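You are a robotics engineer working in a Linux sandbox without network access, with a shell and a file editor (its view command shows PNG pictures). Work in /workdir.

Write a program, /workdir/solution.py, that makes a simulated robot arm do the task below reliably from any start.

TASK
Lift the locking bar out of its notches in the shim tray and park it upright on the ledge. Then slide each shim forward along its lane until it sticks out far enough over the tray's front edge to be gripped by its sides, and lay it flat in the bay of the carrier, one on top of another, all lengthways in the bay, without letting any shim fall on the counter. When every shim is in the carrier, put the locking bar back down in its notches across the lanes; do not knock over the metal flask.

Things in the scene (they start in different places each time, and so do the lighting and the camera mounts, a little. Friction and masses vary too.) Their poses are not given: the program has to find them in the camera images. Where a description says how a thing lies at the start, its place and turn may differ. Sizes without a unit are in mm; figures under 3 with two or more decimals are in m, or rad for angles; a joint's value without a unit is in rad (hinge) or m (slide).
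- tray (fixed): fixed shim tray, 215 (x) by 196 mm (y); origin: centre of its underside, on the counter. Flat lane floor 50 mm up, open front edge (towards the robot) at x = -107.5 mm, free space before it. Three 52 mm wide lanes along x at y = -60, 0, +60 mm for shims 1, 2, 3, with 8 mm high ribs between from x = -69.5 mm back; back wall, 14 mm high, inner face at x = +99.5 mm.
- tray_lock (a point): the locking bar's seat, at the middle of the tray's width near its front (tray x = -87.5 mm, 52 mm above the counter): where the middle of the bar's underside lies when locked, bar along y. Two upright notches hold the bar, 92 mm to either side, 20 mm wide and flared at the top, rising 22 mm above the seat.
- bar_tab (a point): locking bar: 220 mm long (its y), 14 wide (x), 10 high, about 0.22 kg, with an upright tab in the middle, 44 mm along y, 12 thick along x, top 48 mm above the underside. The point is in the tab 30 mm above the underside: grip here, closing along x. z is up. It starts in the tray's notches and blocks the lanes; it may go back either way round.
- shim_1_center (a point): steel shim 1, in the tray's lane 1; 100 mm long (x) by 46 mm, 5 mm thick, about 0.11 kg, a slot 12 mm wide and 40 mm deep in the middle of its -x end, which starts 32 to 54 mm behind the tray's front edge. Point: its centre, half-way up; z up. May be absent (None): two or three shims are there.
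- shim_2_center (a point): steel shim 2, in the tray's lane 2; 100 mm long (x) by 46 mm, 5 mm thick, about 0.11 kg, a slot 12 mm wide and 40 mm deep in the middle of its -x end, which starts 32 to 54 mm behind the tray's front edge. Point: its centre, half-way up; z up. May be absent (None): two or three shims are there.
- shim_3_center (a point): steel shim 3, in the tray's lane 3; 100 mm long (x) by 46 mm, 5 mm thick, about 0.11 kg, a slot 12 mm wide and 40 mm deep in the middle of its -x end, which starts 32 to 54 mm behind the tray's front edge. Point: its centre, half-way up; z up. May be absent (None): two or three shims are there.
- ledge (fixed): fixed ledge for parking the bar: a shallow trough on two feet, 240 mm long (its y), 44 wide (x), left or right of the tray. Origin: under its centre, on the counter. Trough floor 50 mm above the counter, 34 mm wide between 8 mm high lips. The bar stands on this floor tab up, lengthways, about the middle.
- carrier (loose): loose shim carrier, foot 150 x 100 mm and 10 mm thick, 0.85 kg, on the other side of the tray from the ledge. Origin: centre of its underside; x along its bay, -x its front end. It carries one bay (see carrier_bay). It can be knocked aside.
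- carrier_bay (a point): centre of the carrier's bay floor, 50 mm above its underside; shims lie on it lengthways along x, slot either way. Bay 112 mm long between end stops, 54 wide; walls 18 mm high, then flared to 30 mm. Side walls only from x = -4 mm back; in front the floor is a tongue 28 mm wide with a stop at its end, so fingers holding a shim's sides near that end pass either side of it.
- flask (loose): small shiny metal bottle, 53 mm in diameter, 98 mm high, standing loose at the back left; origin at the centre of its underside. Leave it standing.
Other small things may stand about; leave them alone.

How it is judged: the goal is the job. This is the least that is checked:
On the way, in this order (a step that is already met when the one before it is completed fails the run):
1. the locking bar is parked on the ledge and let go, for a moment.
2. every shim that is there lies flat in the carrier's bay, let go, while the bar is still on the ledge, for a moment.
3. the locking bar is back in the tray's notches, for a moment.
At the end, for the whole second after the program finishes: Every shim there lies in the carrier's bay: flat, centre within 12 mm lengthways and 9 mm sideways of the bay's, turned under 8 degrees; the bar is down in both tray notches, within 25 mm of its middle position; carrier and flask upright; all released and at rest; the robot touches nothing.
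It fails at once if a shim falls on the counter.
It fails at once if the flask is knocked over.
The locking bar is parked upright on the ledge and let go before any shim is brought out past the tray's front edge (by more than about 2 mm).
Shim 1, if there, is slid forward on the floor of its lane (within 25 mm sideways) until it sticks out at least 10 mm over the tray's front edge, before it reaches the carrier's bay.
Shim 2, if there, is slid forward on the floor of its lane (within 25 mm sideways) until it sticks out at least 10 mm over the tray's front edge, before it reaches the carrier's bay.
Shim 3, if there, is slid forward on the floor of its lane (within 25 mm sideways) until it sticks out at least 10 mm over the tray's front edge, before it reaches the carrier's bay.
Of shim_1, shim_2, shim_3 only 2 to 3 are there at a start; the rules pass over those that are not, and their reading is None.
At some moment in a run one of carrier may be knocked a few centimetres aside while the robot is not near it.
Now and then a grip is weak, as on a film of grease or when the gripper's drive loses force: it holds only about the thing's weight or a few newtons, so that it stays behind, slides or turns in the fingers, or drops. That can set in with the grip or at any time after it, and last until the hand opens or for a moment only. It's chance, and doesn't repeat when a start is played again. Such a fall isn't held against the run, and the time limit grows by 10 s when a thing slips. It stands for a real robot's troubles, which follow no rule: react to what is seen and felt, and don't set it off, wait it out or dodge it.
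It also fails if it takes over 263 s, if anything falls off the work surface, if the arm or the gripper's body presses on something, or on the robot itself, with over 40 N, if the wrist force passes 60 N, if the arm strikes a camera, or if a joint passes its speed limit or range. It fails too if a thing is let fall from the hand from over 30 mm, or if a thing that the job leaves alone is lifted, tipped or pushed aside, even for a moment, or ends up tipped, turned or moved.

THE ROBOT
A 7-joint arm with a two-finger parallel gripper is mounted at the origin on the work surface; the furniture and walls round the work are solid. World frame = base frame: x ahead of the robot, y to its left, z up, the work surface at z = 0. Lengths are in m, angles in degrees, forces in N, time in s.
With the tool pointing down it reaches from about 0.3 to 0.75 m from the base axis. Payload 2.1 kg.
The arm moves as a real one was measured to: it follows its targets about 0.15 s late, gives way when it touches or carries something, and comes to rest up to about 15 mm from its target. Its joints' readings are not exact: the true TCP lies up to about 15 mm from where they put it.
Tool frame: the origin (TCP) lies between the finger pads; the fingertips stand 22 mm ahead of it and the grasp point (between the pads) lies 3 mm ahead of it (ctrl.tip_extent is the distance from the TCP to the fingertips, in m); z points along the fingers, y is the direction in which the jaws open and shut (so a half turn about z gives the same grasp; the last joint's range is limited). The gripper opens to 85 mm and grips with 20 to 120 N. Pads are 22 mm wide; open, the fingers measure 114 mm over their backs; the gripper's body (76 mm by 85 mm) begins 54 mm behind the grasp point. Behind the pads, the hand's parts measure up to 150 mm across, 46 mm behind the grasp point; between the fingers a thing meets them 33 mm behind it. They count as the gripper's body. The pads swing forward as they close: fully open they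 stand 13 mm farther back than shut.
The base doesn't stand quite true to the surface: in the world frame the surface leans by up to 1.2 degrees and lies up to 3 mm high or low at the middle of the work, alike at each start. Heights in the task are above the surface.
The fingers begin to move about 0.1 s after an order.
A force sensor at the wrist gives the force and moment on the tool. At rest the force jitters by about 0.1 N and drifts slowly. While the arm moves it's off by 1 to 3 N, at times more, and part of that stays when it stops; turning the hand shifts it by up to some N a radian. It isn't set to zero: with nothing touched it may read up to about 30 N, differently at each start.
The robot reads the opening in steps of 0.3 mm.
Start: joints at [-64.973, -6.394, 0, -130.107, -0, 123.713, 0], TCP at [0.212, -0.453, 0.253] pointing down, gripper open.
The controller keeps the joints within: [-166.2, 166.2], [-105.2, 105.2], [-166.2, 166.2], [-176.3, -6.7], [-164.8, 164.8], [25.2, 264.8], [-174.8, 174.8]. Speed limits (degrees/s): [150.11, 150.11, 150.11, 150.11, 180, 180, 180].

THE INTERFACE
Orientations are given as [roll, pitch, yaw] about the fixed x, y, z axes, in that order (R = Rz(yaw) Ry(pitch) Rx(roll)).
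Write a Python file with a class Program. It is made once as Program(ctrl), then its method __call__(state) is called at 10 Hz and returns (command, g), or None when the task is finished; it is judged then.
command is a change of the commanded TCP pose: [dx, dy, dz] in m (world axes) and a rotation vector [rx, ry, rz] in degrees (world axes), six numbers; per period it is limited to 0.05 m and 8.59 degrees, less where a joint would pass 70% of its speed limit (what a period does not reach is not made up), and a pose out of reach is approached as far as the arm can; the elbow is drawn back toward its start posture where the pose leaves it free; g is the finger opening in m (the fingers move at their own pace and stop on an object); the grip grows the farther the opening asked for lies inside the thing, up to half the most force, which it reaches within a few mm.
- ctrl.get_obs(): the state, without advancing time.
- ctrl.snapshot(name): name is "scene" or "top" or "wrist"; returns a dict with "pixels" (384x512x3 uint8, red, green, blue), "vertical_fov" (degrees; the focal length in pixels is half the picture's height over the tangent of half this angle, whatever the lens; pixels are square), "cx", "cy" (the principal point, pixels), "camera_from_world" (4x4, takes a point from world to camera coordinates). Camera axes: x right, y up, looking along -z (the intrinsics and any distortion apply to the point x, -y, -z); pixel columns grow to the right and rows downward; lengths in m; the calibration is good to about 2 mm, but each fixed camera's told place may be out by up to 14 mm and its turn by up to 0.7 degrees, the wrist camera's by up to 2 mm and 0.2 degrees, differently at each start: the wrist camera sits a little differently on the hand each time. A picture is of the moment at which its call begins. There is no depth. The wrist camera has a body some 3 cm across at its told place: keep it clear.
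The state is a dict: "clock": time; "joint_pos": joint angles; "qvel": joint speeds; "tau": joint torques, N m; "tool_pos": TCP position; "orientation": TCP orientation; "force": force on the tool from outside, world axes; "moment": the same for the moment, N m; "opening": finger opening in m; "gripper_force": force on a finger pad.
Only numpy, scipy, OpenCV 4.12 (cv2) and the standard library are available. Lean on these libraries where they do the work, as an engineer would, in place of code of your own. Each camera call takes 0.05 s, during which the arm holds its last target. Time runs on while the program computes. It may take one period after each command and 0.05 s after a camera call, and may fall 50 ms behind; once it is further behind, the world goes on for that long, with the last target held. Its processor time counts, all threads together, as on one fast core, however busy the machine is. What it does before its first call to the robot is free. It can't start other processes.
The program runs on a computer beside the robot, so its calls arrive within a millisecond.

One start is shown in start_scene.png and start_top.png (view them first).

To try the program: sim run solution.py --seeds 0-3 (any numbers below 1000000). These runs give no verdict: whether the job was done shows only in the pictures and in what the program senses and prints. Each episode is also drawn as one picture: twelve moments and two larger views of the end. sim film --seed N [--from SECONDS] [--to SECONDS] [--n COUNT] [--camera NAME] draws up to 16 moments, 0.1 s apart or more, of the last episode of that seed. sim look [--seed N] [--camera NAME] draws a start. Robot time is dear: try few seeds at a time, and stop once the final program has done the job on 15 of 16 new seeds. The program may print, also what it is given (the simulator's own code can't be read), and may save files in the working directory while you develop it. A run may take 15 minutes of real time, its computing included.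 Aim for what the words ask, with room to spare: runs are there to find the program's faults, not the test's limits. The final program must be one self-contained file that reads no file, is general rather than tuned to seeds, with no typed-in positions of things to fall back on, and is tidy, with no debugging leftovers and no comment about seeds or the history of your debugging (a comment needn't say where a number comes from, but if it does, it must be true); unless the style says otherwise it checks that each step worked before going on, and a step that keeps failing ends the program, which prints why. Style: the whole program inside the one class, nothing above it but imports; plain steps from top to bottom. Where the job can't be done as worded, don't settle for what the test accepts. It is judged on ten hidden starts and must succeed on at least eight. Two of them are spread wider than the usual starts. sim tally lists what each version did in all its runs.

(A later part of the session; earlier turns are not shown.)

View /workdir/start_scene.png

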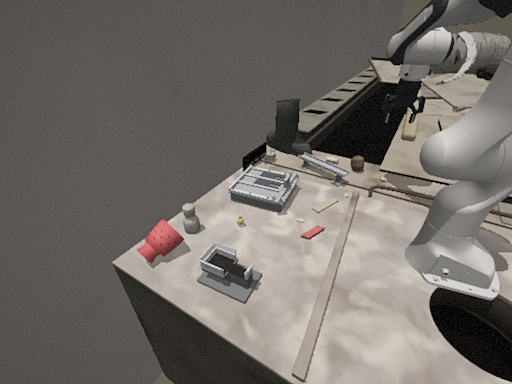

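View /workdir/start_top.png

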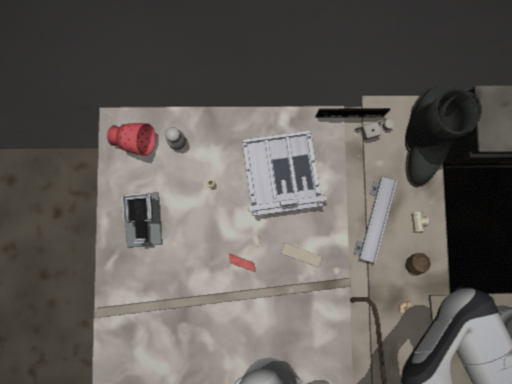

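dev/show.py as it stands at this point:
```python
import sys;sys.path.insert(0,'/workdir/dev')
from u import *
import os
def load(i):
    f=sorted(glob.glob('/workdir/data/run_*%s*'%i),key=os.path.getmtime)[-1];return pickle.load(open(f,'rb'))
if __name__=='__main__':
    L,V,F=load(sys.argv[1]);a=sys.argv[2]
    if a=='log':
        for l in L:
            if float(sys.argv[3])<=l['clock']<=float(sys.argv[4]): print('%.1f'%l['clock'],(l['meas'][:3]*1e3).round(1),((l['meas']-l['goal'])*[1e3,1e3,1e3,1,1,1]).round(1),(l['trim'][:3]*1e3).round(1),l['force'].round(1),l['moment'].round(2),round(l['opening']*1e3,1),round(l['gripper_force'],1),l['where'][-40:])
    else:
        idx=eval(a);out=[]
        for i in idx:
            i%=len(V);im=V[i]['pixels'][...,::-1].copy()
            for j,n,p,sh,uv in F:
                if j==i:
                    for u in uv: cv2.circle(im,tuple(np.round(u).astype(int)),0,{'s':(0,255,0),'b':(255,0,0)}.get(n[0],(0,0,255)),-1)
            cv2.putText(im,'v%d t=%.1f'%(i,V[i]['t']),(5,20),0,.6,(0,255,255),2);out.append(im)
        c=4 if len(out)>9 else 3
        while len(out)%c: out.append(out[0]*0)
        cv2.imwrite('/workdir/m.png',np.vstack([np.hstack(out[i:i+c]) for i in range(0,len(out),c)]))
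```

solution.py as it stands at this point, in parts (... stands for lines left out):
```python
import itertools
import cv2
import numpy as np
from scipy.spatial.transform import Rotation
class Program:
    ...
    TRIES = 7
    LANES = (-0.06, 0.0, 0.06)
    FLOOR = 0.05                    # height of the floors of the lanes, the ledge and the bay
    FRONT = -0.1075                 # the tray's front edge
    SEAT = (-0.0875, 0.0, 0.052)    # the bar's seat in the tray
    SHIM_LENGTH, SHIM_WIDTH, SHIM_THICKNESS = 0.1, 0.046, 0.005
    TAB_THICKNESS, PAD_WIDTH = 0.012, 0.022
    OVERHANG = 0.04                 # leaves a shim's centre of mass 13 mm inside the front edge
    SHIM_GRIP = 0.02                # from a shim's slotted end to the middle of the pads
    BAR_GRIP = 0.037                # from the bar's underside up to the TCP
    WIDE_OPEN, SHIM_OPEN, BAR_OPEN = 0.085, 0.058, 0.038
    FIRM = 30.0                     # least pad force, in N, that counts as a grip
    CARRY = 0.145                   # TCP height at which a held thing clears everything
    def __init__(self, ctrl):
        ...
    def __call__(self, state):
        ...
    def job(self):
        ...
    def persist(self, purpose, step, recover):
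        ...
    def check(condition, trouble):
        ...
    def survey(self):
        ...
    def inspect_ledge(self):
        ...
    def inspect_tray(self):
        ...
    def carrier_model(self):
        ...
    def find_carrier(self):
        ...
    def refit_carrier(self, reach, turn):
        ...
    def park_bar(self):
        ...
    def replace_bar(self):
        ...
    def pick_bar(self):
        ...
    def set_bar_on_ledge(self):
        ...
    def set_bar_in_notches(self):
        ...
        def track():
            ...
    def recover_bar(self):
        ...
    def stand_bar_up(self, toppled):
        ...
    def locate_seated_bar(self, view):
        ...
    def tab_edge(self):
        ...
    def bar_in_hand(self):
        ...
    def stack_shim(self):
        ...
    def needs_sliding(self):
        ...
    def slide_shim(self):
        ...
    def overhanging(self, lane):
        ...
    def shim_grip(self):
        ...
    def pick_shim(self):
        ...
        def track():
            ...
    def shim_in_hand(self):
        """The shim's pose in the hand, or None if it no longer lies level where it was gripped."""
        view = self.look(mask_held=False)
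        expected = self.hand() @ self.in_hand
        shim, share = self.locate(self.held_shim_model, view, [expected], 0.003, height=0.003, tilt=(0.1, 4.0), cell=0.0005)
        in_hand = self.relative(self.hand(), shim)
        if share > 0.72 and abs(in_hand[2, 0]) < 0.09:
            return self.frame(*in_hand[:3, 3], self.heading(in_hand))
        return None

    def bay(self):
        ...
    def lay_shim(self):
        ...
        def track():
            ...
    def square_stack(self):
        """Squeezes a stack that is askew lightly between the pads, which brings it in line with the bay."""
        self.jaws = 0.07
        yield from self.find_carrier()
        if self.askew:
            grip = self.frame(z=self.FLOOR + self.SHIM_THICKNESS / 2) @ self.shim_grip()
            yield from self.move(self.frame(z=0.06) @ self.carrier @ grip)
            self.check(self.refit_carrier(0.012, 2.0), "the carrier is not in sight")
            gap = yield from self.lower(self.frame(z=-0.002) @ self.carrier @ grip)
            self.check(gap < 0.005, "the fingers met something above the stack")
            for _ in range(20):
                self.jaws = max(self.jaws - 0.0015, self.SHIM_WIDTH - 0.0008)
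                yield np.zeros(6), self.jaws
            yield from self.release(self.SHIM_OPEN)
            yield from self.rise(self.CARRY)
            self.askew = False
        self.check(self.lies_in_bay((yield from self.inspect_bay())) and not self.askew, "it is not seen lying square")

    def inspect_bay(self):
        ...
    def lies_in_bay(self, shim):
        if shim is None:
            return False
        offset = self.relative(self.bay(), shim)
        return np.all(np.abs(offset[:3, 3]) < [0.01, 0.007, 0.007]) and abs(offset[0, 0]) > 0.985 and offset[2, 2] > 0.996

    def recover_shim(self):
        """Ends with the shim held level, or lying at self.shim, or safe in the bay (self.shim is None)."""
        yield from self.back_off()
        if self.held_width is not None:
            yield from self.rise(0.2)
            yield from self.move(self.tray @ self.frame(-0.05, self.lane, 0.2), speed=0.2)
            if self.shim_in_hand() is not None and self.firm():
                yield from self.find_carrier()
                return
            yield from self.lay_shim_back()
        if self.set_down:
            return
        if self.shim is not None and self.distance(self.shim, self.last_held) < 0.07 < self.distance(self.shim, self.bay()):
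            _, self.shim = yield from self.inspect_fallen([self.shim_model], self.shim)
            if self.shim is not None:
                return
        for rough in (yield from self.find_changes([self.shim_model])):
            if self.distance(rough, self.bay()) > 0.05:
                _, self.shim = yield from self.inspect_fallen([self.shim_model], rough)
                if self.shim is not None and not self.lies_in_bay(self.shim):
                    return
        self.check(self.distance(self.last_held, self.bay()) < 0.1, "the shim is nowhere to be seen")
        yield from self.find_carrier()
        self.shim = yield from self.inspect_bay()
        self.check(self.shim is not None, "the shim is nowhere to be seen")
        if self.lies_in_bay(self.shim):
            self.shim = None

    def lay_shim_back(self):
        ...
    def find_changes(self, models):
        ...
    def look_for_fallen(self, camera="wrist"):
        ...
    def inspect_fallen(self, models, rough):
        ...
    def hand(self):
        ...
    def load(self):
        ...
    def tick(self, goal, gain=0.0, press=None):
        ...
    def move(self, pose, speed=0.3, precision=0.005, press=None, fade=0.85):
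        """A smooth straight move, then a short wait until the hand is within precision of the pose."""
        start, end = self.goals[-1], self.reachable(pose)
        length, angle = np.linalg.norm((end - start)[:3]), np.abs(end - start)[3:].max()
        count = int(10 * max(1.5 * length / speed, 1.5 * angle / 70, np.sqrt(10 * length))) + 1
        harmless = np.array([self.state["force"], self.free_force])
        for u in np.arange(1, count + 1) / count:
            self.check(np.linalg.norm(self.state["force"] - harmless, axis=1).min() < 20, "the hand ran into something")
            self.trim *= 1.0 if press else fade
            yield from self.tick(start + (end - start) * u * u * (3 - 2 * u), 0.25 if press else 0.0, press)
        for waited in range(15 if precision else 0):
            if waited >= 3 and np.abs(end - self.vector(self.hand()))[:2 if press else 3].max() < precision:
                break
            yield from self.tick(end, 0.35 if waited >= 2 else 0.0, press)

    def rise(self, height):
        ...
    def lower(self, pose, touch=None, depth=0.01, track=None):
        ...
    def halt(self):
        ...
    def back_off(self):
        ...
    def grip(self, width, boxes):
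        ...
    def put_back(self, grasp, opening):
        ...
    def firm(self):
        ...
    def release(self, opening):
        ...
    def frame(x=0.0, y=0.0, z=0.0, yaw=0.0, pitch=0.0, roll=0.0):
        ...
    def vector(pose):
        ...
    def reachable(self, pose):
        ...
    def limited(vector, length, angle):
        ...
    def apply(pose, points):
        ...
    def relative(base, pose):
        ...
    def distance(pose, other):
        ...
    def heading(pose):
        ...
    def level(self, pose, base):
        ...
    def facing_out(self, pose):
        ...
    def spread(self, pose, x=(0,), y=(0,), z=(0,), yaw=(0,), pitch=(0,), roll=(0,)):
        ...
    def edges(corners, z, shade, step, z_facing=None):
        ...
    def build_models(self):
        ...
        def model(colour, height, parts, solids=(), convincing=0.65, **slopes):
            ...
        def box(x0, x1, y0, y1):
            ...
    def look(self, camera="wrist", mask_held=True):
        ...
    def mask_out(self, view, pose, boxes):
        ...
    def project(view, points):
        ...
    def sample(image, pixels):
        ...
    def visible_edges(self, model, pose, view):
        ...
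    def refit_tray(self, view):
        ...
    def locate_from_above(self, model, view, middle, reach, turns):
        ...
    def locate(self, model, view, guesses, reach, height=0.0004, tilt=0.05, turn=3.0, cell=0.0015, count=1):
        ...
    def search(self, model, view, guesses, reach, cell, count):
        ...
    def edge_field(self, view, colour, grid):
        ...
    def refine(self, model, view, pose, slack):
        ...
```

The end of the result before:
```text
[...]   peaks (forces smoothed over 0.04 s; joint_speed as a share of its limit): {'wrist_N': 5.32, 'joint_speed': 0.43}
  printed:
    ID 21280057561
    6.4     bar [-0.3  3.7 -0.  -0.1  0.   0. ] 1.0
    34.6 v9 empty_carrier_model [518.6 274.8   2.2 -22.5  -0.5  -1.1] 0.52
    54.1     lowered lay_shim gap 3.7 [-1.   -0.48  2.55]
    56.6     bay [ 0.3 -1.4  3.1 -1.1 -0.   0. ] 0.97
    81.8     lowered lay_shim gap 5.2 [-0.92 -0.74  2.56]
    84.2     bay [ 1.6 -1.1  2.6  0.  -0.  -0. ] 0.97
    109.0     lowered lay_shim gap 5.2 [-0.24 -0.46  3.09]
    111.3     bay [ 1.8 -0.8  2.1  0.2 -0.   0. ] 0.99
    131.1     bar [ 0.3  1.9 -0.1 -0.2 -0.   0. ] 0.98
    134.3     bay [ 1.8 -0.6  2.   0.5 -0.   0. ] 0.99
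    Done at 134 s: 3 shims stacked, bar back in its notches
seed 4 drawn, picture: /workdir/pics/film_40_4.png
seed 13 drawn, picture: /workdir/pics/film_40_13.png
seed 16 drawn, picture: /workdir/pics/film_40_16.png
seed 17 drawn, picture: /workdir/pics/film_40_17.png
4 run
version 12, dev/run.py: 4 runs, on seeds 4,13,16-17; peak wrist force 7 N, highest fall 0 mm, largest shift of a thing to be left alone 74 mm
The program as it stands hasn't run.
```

```bash
cd /workdir && python3 dev/show.py 21279716293 log 75.6 78.4; python3 dev/show.py 21279614004 log 88.5 92; python3 - <<'E'
import sys;sys.path.insert(0,'dev')
from show import *
for i in ('21279614004','21279716293'):
    L,V,F=load(i);print([(k,round(v['t'])) for k,v in enumerate(V)])
E
```

```text
75.6 [355.9 358.9 105.9] [ 1.4  0.7  5.6  0.   0.2 -0.5] [3.9 2.2 0.6] [-4.8 -0.7 -2.5] [ 0.07  0.16 -0.02] 43.7 61.8 ist/stack_shim/lay_shim/lower/lower/tick
75.7 [356.3 359.6 103.9] [ 1.7  1.3  5.9  0.   0.1 -0.3] [3.3 1.7 0.6] [-4.8 -1.2 -2.8] [ 0.07  0.17 -0.03] 43.7 61.8 ist/stack_shim/lay_shim/lower/lower/tick
75.8 [356.1 359.7 101.9] [ 1.6  1.4  6.1  0.  -0.  -0.1] [2.7 1.2 0.6] [-4.8 -0.9 -2.8] [ 0.06  0.17 -0.02] 43.7 61.8 ist/stack_shim/lay_shim/lower/lower/tick
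75.9 [355.6 359.2  99.7] [ 1.   1.   6.1  0.  -0.1  0. ] [2.4 0.8 0.6] [-5.  -1.1 -2.5] [ 0.04  0.18 -0.02] 43.7 61.8 ist/stack_shim/lay_shim/lower/lower/tick
76.0 [354.9 358.5  97.6] [ 0.6 -0.2  6.1  0.  -0.1  0.1] [2.3 0.7 0.6] [-5.1 -1.2 -2.7] [ 0.04  0.19 -0.03] 43.7 61.8 ist/stack_shim/lay_shim/lower/lower/tick
76.2 [354.3 357.8  94.7] [ 0.  -0.9  5.4  0.  -0.1  0.1] [2.4 0.9 0.6] [-4.7 -1.1 -3.1] [ 0.03  0.18 -0.01] 43.7 61.8 ist/stack_shim/lay_shim/lower/lower/tick
76.3 [354.1 357.9  93.3] [-0.1 -0.8  6.2  0.  -0.1  0.1] [2.5 1.1 0.6] [-4.5 -1.3 -2.6] [ 0.03  0.19 -0.03] 43.7 61.8 ist/stack_shim/lay_shim/lower/lower/tick
76.4 [353.9 358.1  91.6] [-0.4 -0.6  6.8  0.  -0.1  0.1] [2.6 1.3 0.6] [-4.6 -0.9 -2.3] [ 0.05  0.18 -0.02] 43.7 61.8 ist/stack_shim/lay_shim/lower/lower/tick
76.5 [353.7 358.1  89.5] [-0.6 -0.5  6.7  0.  -0.1  0.1] [2.8 1.5 0.6] [-5.  -0.7 -2.5] [ 0.05  0.19 -0.02] 43.7 61.8 ist/stack_shim/lay_shim/lower/lower/tick
76.6 [353.7 358.   87. ] [-0.6 -0.7  6.1  0.  -0.1  0. ] [3.  1.7 0.6] [-4.6 -0.8 -2.1] [ 0.04  0.18 -0.02] 43.7 61.8 ist/stack_shim/lay_shim/lower/lower/tick
76.7 [353.7 357.9  84.6] [-0.6 -0.8  5.4  0.  -0.   0. ] [3.2 2.  0.6] [-4.5 -1.  -2.6] [ 0.04  0.18 -0.03] 43.7 61.8 ist/stack_shim/lay_shim/lower/lower/tick
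76.8 [353.8 358.   82.6] [-0.4 -0.7  4.8  0.  -0.1  0. ] [3.4 2.2 0.6] [-5.  -0.7 -1.6] [ 0.03  0.15 -0.02] 43.7 61.9 ist/stack_shim/lay_shim/lower/lower/tick
76.9 [354.2 358.4  81.7] [-0.1 -0.3  5.2  0.  -0.1  0.1] [3.4 2.3 0.6] [-5.3 -0.8 -0.8] [ 0.01  0.1  -0.03] 43.7 62.0 ist/stack_shim/lay_shim/lower/lower/tick
77.0 [354.5 358.7  81.3] [ 0.2  0.   6.1  0.  -0.2  0.2] [3.3 2.3 0.6] [-5.1 -0.9 -0.3] [ 0.01  0.05 -0.03] 43.7 62.0 ist/stack_shim/lay_shim/lower/lower/tick
77.1 [354.7 358.8  80.8] [ 0.4  0.2  6.8  0.  -0.3  0.2] [3.2 2.2 0.6] [-5.  -0.9 -0.2] [ 0.02  0.05 -0.03] 43.7 62.1 ist/stack_shim/lay_shim/lower/lower/tick
77.2 [354.7 358.9  80. ] [ 0.5  0.2  0.   0.  -0.3  0.2] [ 3.2  2.2 -5.5] [-5.1 -1.1  0.6] [-0.    0.   -0.03] 43.7 62.2 persist/stack_shim/lay_shim/release
77.3 [354.7 358.9  79.4] [ 0.5  0.2 -0.6  0.  -0.3  0.2] [ 3.2  2.2 -5.5] [-5.5 -1.4  1.4] [-0.01 -0.02 -0.03] 43.7 62.2 persist/stack_shim/lay_shim/release
77.4 [354.4 358.4  78.1] [ 0.1 -0.2 -2.   0.  -0.2  0.1] [ 3.2  2.2 -5.5] [-4.5 -1.1 -1.6] [ 0.03  0.16 -0.02] 56.6 0.0 persist/stack_shim/lay_shim/release
77.5 [353.8 357.8  76.1] [-0.5 -0.9 -3.9  0.  -0.1 -0.1] [ 3.2  2.2 -5.5] [-4.8 -1.2 -1.6] [ 0.05  0.15 -0.01] 58.0 0.0 persist/stack_shim/lay_shim/release
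77.6 [353.7 357.6  75.2] [-0.5 -1.1 -4.8  0.  -0.1 -0.1] [ 3.2  2.2 -5.5] [-4.7 -1.1 -1.7] [ 0.05  0.17 -0.02] 58.0 0.0 persist/stack_shim/lay_shim/release
77.7 [353.8 357.6  75.2] [-0.4 -1.1 -4.8  0.1 -0.1 -0.1] [ 3.2  2.2 -5.5] [-4.8 -0.7 -1.4] [ 0.05  0.15 -0.01] 58.0 0.0 persist/stack_shim/lay_shim/release
77.8 [353.9 357.6  75.2] [-0.4 -1.  -7.1  0.1 -0.1 -0.1] [-3.2 -2.2  4. ] [-5.  -0.8 -1.5] [ 0.05  0.16 -0.02] 58.0 0.0 rsist/stack_shim/lay_shim/rise/move/tick
77.9 [353.9 357.6  75.2] [ -0.4  -1.  -13.    0.1  -0.2  -0.1] [-3.2 -2.2  4. ] [-4.9 -1.  -1.6] [ 0.03  0.15 -0.03] 58.0 0.0 rsist/stack_shim/lay_shim/rise/move/tick
78.0 [354.6 358.4  76.4] [  0.3  -0.3 -20.5   0.1  -0.3  -0. ] [-3.2 -2.2  4. ] [-4.9 -0.7 -2.5] [ 0.04  0.17 -0.03] 58.0 0.0 rsist/stack_shim/lay_shim/rise/move/tick
78.1 [355.8 359.4  81.2] [  1.6   0.7 -25.9   0.3  -0.5   0.2] [-3.2 -2.2  4. ] [-4.7 -1.  -2.2] [ 0.04  0.16 -0.03] 58.0 0.0 rsist/stack_shim/lay_shim/rise/move/tick
78.2 [356.8 359.6  89.1] [  2.5   1.  -28.8   0.4  -0.6   0.2] [-3.2 -2.2  4. ] [-5.  -0.7 -1.9] [ 0.05  0.16 -0.02] 58.0 0.0 rsist/stack_shim/lay_shim/rise/move/tick
78.3 [357.5 359.7  99.5] [  3.2   1.  -28.7   0.5  -0.8   0.2] [-3.2 -2.2  4. ] [-4.6 -0.3 -1.4] [ 0.05  0.16 -0.02] 58.0 0.0 rsist/stack_shim/lay_shim/rise/move/tick
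78.4 [357.7 359.7 111.1] [  3.4   1.  -25.7   0.5  -0.9   0.1] [-3.2 -2.2  4. ] [-4.7 -0.7 -2.8] [ 0.05  0.17 -0.02] 58.0 0.0 rsist/stack_shim/lay_shim/rise/move/tick
88.5 [469.  151.7  75.9] [1.2 0.1 5.1 0.1 0.1 0. ] [ 2.  -0.5  1.1] [-0.7 10.4  3.3] [ 0.01  0.13 -0.29] 69.8 0.0 persist/square_stack/lower/lower/tick
88.6 [468.5 151.7  74.6] [ 0.7 -0.   4.8  0.1  0.1 -0. ] [ 1.7 -0.5  1.1] [ 0.  10.4  3.1] [ 0.01  0.13 -0.29] 69.8 0.0 persist/square_stack/lower/lower/tick
88.7 [468.  151.6  73.6] [ 0.2 -0.   4.8  0.1  0.  -0.1] [ 1.6 -0.5  1.1] [-0.2 10.2  3.1] [ 0.01  0.14 -0.28] 69.8 0.0 persist/square_stack/lower/lower/tick
88.8 [467.6 151.6  72.7] [-0.2 -0.   4.9  0.1 -0.  -0.1] [ 1.7 -0.4  1.1] [-0.5 10.1  3.6] [ 0.01  0.14 -0.29] 69.8 0.0 persist/square_stack/lower/lower/tick
88.9 [467.4 151.6  71.9] [-0.4 -0.1  5.1  0.  -0.  -0.1] [ 1.8 -0.4  1.1] [-0.8 10.   3.3] [ 0.01  0.14 -0.28] 69.8 0.0 persist/square_stack/lower/lower/tick
89.0 [467.4 151.5  71. ] [-0.4 -0.2  5.2  0.  -0.1 -0.1] [ 2.  -0.4  1.1] [-0.6 10.2  3. ] [ 0.01  0.14 -0.28] 69.8 0.0 persist/square_stack/lower/lower/tick
89.1 [467.4 151.4  70. ] [-0.4 -0.2  0.  -0.  -0.1 -0. ] [ 2.  -0.4 -3.1] [-0.5 10.2  3. ] [ 0.01  0.13 -0.29] 69.8 0.0 persist/square_stack
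89.2 [467.4 151.4  68.9] [-0.4 -0.3 -1.1 -0.  -0.1 -0. ] [ 2.  -0.4 -3.1] [-0.6 10.1  3.4] [ 0.01  0.14 -0.28] 69.8 0.0 persist/square_stack
89.3 [467.4 151.4  68.1] [-0.4 -0.3 -1.9 -0.  -0.  -0. ] [ 2.  -0.4 -3.1] [-0.6  9.9  3.2] [ 0.    0.14 -0.29] 68.5 0.0 persist/square_stack
89.4 [467.4 151.4  67.9] [-0.4 -0.3 -2.1 -0.  -0.1 -0. ] [ 2.  -0.4 -3.1] [-0.8 10.2  3.1] [ 0.    0.15 -0.29] 67.1 0.0 persist/square_stack
89.5 [467.5 151.4  68. ] [-0.3 -0.3 -2.  -0.  -0.1 -0. ] [ 2.  -0.4 -3.1] [-0.7 10.1  3.2] [ 0.01  0.14 -0.29] 65.4 0.0 persist/square_stack
89.6 [467.5 151.4  68. ] [-0.3 -0.2 -2.  -0.  -0.1 -0. ] [ 2.  -0.4 -3.1] [-0.6 10.2  3.3] [ 0.01  0.14 -0.29] 64.1 0.0 persist/square_stack
89.7 [467.5 151.4  68. ] [-0.3 -0.3 -2.   0.  -0.1 -0. ] [ 2.  -0.4 -3.1] [-0.6 10.3  3.2] [ 0.01  0.14 -0.29] 62.4 0.0 persist/square_stack
89.8 [467.5 151.4  68. ] [-0.3 -0.3 -2.  -0.  -0.1 -0.1] [ 2.  -0.4 -3.1] [-0.7 10.1  3.3] [-0.    0.14 -0.29] 61.0 0.0 persist/square_stack
89.9 [467.8 150.9  68. ] [-0.  -0.8 -2.  -0.  -0.1 -0.1] [ 2.  -0.4 -3.1] [-0.6 10.2  2.9] [-0.    0.14 -0.29] 59.7 0.0 persist/square_stack
90.0 [467.9 150.6  68. ] [ 0.1 -1.1 -2.  -0.1 -0.1 -0.1] [ 2.  -0.4 -3.1] [-0.7 10.   3.3] [-0.04  0.1  -0.29] 58.0 0.1 persist/square_stack
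90.1 [468.  150.3  68. ] [ 0.2 -1.3 -2.  -0.1 -0.1 -0.1] [ 2.  -0.4 -3.1] [-0.3  9.6  3.5] [-0.11  0.1  -0.28] 56.6 0.2 persist/square_stack
90.2 [468.1 150.1  68. ] [ 0.3 -1.5 -2.  -0.1 -0.1 -0.1] [ 2.  -0.4 -3.1] [-0.2  9.5  3.9] [-0.19  0.09 -0.29] 54.9 0.3 persist/square_stack
90.3 [468.2 149.9  68. ] [ 0.4 -1.7 -2.  -0.1 -0.1 -0.1] [ 2.  -0.4 -3.1] [-0.4  9.2  3.9] [-0.24  0.07 -0.28] 53.6 0.4 persist/square_stack
90.4 [468.3 149.8  68. ] [ 0.5 -1.9 -2.  -0.1 -0.1 -0.1] [ 2.  -0.4 -3.1] [-0.1  9.1  4.5] [-0.32  0.08 -0.27] 51.9 0.6 persist/square_stack
90.5 [468.3 149.6  68. ] [ 0.5 -2.  -1.9 -0.1 -0.1 -0.1] [ 2.  -0.4 -3.1] [-0.6  8.9  4.5] [-0.37  0.1  -0.29] 50.5 0.8 persist/square_stack
90.6 [468.4 149.5  68. ] [ 0.6 -2.1 -1.9 -0.1 -0.1 -0.1] [ 2.  -0.4 -3.1] [-0.7  9.   4.9] [-0.38  0.08 -0.27] 49.2 0.9 persist/square_stack
90.7 [468.4 149.5  68. ] [ 0.6 -2.2 -1.9 -0.1 -0.1 -0.1] [ 2.  -0.4 -3.1] [-0.3  8.9  4.6] [-0.47  0.09 -0.29] 47.5 0.8 persist/square_stack
90.8 [468.4 149.5  68.1] [ 0.6 -2.2 -1.9 -0.1 -0.1 -0.2] [ 2.  -0.4 -3.1] [-1.7  8.6  7.5] [-0.59  0.4  -0.28] 46.1 7.1 persist/square_stack
90.9 [468.5 149.6  68.2] [ 0.7 -2.1 -1.7 -0.1 -0.2 -0.2] [ 2.  -0.4 -3.1] [-1.8  8.5  6.8] [-0.57  0.5  -0.3 ] 45.8 21.1 persist/square_stack
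91.0 [468.5 149.6  68.2] [ 0.7 -2.1 -1.7 -0.1 -0.2 -0.2] [ 2.  -0.4 -3.1] [-1.9  8.2  6.9] [-0.62  0.48 -0.29] 45.8 21.1 persist/square_stack
91.1 [468.5 149.6  68.2] [ 0.7 -2.1 -1.7 -0.1 -0.2 -0.2] [ 2.  -0.4 -3.1] [-2.   8.2  6.8] [-0.61  0.49 -0.31] 45.8 21.1 persist/square_stack/release
91.2 [468.5 149.6  68.2] [ 0.7 -2.1 -1.7 -0.1 -0.2 -0.2] [ 2.  -0.4 -3.1] [-2.   8.   6.6] [-0.62  0.48 -0.32] 45.8 21.1 persist/square_stack/release
91.3 [468.2 150.2  68.1] [ 0.4 -1.5 -1.9 -0.  -0.1 -0.2] [ 2.  -0.4 -3.1] [-0.6 10.1  3.2] [ 0.01  0.14 -0.3 ] 57.6 0.0 persist/square_stack/release
91.4 [467.9 151.2  68.1] [ 0.1 -0.4 -1.9  0.  -0.1 -0.2] [ 2.  -0.4 -3.1] [-0.5 10.2  3. ] [ 0.02  0.14 -0.29] 58.0 0.0 persist/square_stack/release
91.5 [467.8 151.5  68.1] [-0.  -0.2 -1.9  0.1 -0.1 -0.2] [ 2.  -0.4 -3.1] [-0.5 10.3  3.2] [ 0.01  0.14 -0.29] 58.0 0.0 persist/square_stack/release
91.6 [467.8 151.4  68.1] [ 0.  -0.2 -1.9  0.1 -0.1 -0.2] [ 2.  -0.4 -3.1] [-0.4 10.3  3.2] [ 0.02  0.15 -0.29] 58.0 0.0 persist/square_stack/release
91.7 [467.8 151.4  68.1] [ 0.  -0.2 -4.   0.1 -0.1 -0.2] [-2.   0.4  4. ] [-0.4 10.1  3.1] [ 0.01  0.14 -0.29] 58.0 0.0 persist/square_stack/rise/move/tick
91.8 [467.8 151.4  68.1] [ 0.  -0.2 -9.7  0.1 -0.1 -0.2] [-2.   0.4  4. ] [-0.5 10.3  3.2] [ 0.01  0.14 -0.28] 58.0 0.0 persist/square_stack/rise/move/tick
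91.9 [468.3 151.7  68.6] [  0.5   0.  -17.6   0.1  -0.2  -0.1] [-2.   0.4  4. ] [-0.7 10.1  2.4] [ 0.02  0.16 -0.3 ] 58.0 0.0 persist/square_stack/rise/move/tick
[(0, 0), (1, 4), (2, 7), (3, 9), (4, 14), (5, 15), (6, 15), (7, 18), (8, 26), (9, 35), (10, 37), (11, 37), (12, 38), (13, 39), (14, 39), (15, 42), (16, 43), (17, 45), (18, 46), (19, 46), (20, 47), (21, 48), (22, 52), (23, 55), (24, 63), (25, 65), (26, 68), (27, 70), (28, 70), (29, 71), (30, 71), (31, 72), (32, 75), (33, 76), (34, 77), (35, 78), (36, 78), (37, 79), (38, 79), (39, 83), (40, 84), (41, 86), (42, 94), (43, 101), (44, 102), (45, 102), (46, 105), (47, 105), (48, 106), (49, 106), (50, 107), (51, 112), (52, 114), (53, 115), (54, 115), (55, 115), (56, 115)]
[(0, 0), (1, 4), (2, 6), (3, 9), (4, 14), (5, 15), (6, 15), (7, 18), (8, 25), (9, 34), (10, 37), (11, 37), (12, 38), (13, 38), (14, 39), (15, 42), (16, 42), (17, 45), (18, 46), (19, 46), (20, 47), (21, 47), (22, 52), (23, 55), (24, 63), (25, 66), (26, 66), (27, 67), (28, 67), (29, 68), (30, 71), (31, 71), (32, 74), (33, 74), (34, 75), (35, 75), (36, 76), (37, 80), (38, 88), (39, 89), (40, 89), (41, 92), (42, 92), (43, 93), (44, 93), (45, 94), (46, 100), (47, 102), (48, 104), (49, 104), (50, 104), (51, 104)]
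```

```bash
cd /workdir && python3 dev/show.py 21279614004 "[26,39,41,42,51,56]"
```

View /workdir/m.png

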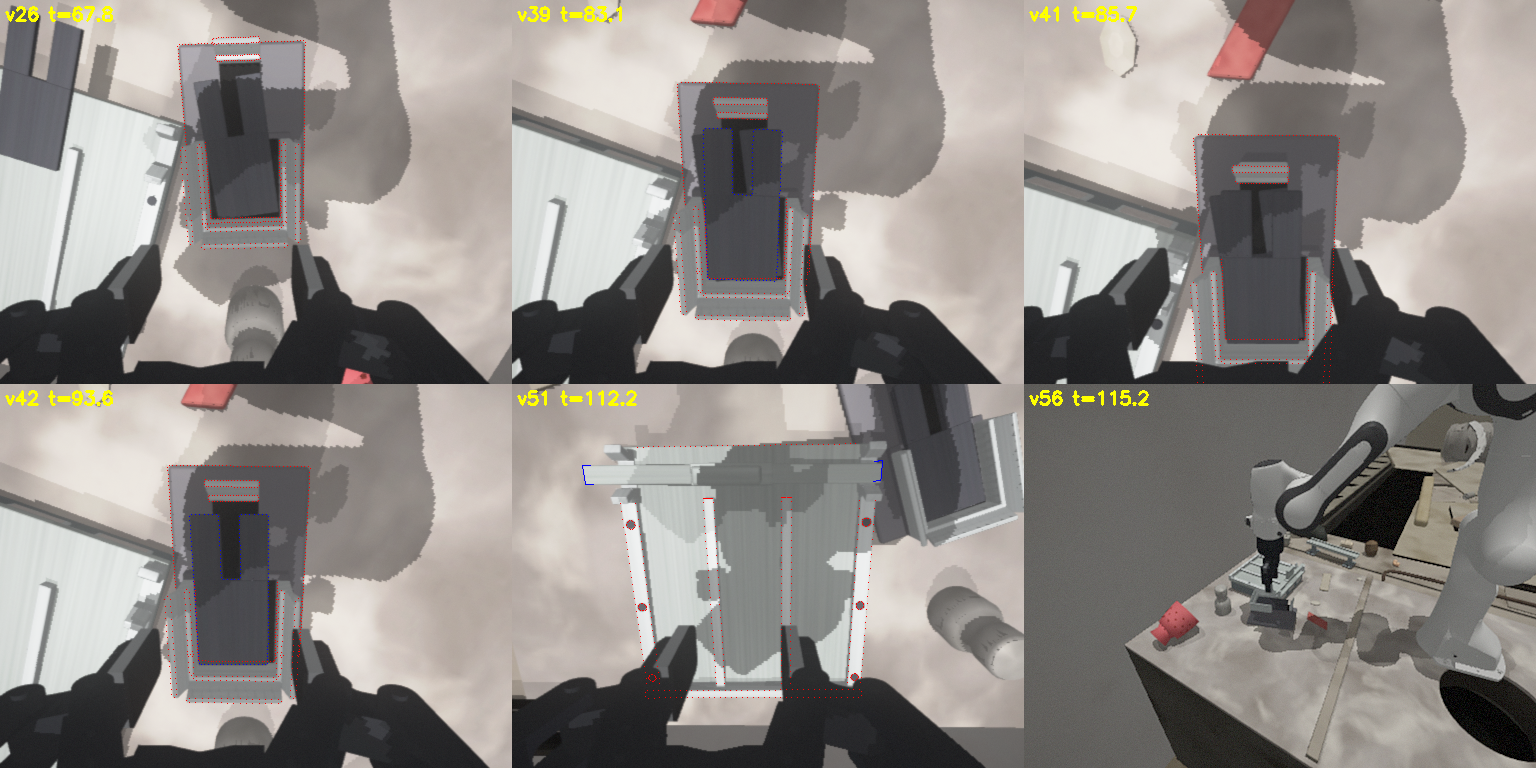

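```bash
cd /workdir && python3 -m pyflakes solution.py 2>&1 | head; awk 'length>120{print FILENAME": "FNR": "length}' solution.py; grep -n -i "seed\|debug\|open(" solution.py; python3 - <<'E'
s=open('solution.py').read()
def rep(a,b):
    global s
    assert s.count(a)==1,a
    s=s.replace(a,b)
rep('''        shim, share = self.locate(self.held_shim_model, view, [expected], 0.003, height=0.003, tilt=(0.1, 4.0), cell=0.0005)''','''        shim, share = self.locate(self.held_shim_model, view, [expected], 0.003, height=0.003, tilt=(0.1, 4.0),
                                  cell=0.0005)''')
rep('''        return np.all(np.abs(offset[:3, 3]) < [0.01, 0.007, 0.007]) and abs(offset[0, 0]) > 0.985 and offset[2, 2] > 0.996''','''        centred = np.all(np.abs(offset[:3, 3]) < [0.01, 0.007, 0.007])
        return centred and abs(offset[0, 0]) > 0.985 and offset[2, 2] > 0.996''')
rep('''        self.check(self.lies_in_bay((yield from self.inspect_bay())) and not self.askew, "it is not seen lying square")''','''        uppermost = yield from self.inspect_bay()
        self.check(self.lies_in_bay(uppermost) and not self.askew, "it is not seen lying square")''')
rep('''            self.check(np.linalg.norm(self.state["force"] - harmless, axis=1).min() < 20, "the hand ran into something")''','''            push = np.linalg.norm(self.state["force"] - harmless, axis=1).min()
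            self.check(push < 20, "the hand ran into something")''')
rep('''        if self.shim is not None and self.distance(self.shim, self.last_held) < 0.07 < self.distance(self.shim, self.bay()):
''','''        near_hand = self.shim is not None and self.distance(self.shim, self.last_held) < 0.07
        if near_hand and self.distance(self.shim, self.bay()) > 0.07:
''')
rep('''        """Squeezes a stack that is askew lightly between the pads, which brings it in line with the bay."""''','''        """Looks at the stack; if it is askew, a light squeeze between the pads lines it up with the bay."""''')
open('solution.py','w').write(s)
E
awk 'length>120{print FNR": "length}' solution.py; sim run solution.py --seeds 100-107; sim tally | tail -2
```

```text
solution.py: 379: 124
solution.py: 450: 122
solution.py: 464: 124
seed 100: ran (152.2 s, 2.45 s of it while the program computed)
  peaks (forces smoothed over 0.04 s; joint_speed as a share of its limit): {'wrist_N': 5.82, 'joint_speed': 0.49}
  printed:
    16 s, trying to park the bar: the grip was weak, so the thing was put down again
    26 s, trying to park the bar: the grip was weak, so the thing was put down again
    Done at 151 s: 3 shims stacked, bar back in its notches
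seed 101: ran (104.28 s, 2.88 s of it while the program computed)
  peaks (forces smoothed over 0.04 s; joint_speed as a share of its limit): {'wrist_N': 5.31, 'joint_speed': 0.51}
  printed:
    Done at 103 s: 2 shims stacked, bar back in its notches
seed 102: ran (143.97 s, 4.22 s of it while the program computed)
  peaks (forces smoothed over 0.04 s; joint_speed as a share of its limit): {'wrist_N': 8.55, 'joint_speed': 0.38}
  printed:
    Done at 143 s: 3 shims stacked, bar back in its notches
seed 103: ran (114.47 s, 4.27 s of it while the program computed)
  peaks (forces smoothed over 0.04 s; joint_speed as a share of its limit): {'wrist_N': 14.14, 'joint_speed': 0.38}
  printed:
    Done at 113 s: 2 shims stacked, bar back in its notches
seed 104: ran (130.92 s, 2.57 s of it while the program computed)
  peaks (forces smoothed over 0.04 s; joint_speed as a share of its limit): {'wrist_N': 6.32, 'joint_speed': 0.37}
  printed:
    Done at 130 s: 3 shims stacked, bar back in its notches
seed 105: ran (112.38 s, 2.73 s of it while the program computed)
  peaks (forces smoothed over 0.04 s; joint_speed as a share of its limit): {'wrist_N': 4.72, 'joint_speed': 0.43}
  printed:
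    Done at 111 s: 2 shims stacked, bar back in its notches
seed 106: ran (117.61 s, 2.86 s of it while the program computed)
  peaks (forces smoothed over 0.04 s; joint_speed as a share of its limit): {'wrist_N': 6.3, 'joint_speed': 0.37}
  printed:
    17 s, trying to park the bar: the grip was weak, so the thing was put down again
    Done at 116 s: 2 shims stacked, bar back in its notches
seed 107: ran (101.71 s, 2.81 s of it while the program computed)
  peaks (forces smoothed over 0.04 s; joint_speed as a share of its limit): {'wrist_N': 6.54, 'joint_speed': 0.47}
  printed:
    Done at 100 s: 2 shims stacked, bar back in its notches
seed 100 drawn, picture: /workdir/pics/film_48_100.png
seed 101 drawn, picture: /workdir/pics/film_48_101.png
seed 102 drawn, picture: /workdir/pics/film_48_102.png
seed 103 drawn, picture: /workdir/pics/film_48_103.png
seed 104 drawn, picture: /workdir/pics/film_48_104.png
seed 105 drawn, picture: /workdir/pics/film_48_105.png
seed 106 drawn, picture: /workdir/pics/film_48_106.png
seed 107 drawn, picture: /workdir/pics/film_48_107.png
8 run
version 12, dev/run.py: 4 runs, on seeds 4,13,16-17; peak wrist force 7 N, highest fall 0 mm, largest shift of a thing to be left alone 74 mm
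version 13, solution.py as it stands: 8 runs, on seeds 100-107; peak wrist force 14 N, highest fall 0 mm, largest shift of a thing to be left alone 0 mm
```

View /workdir/pics/film_48_103.png

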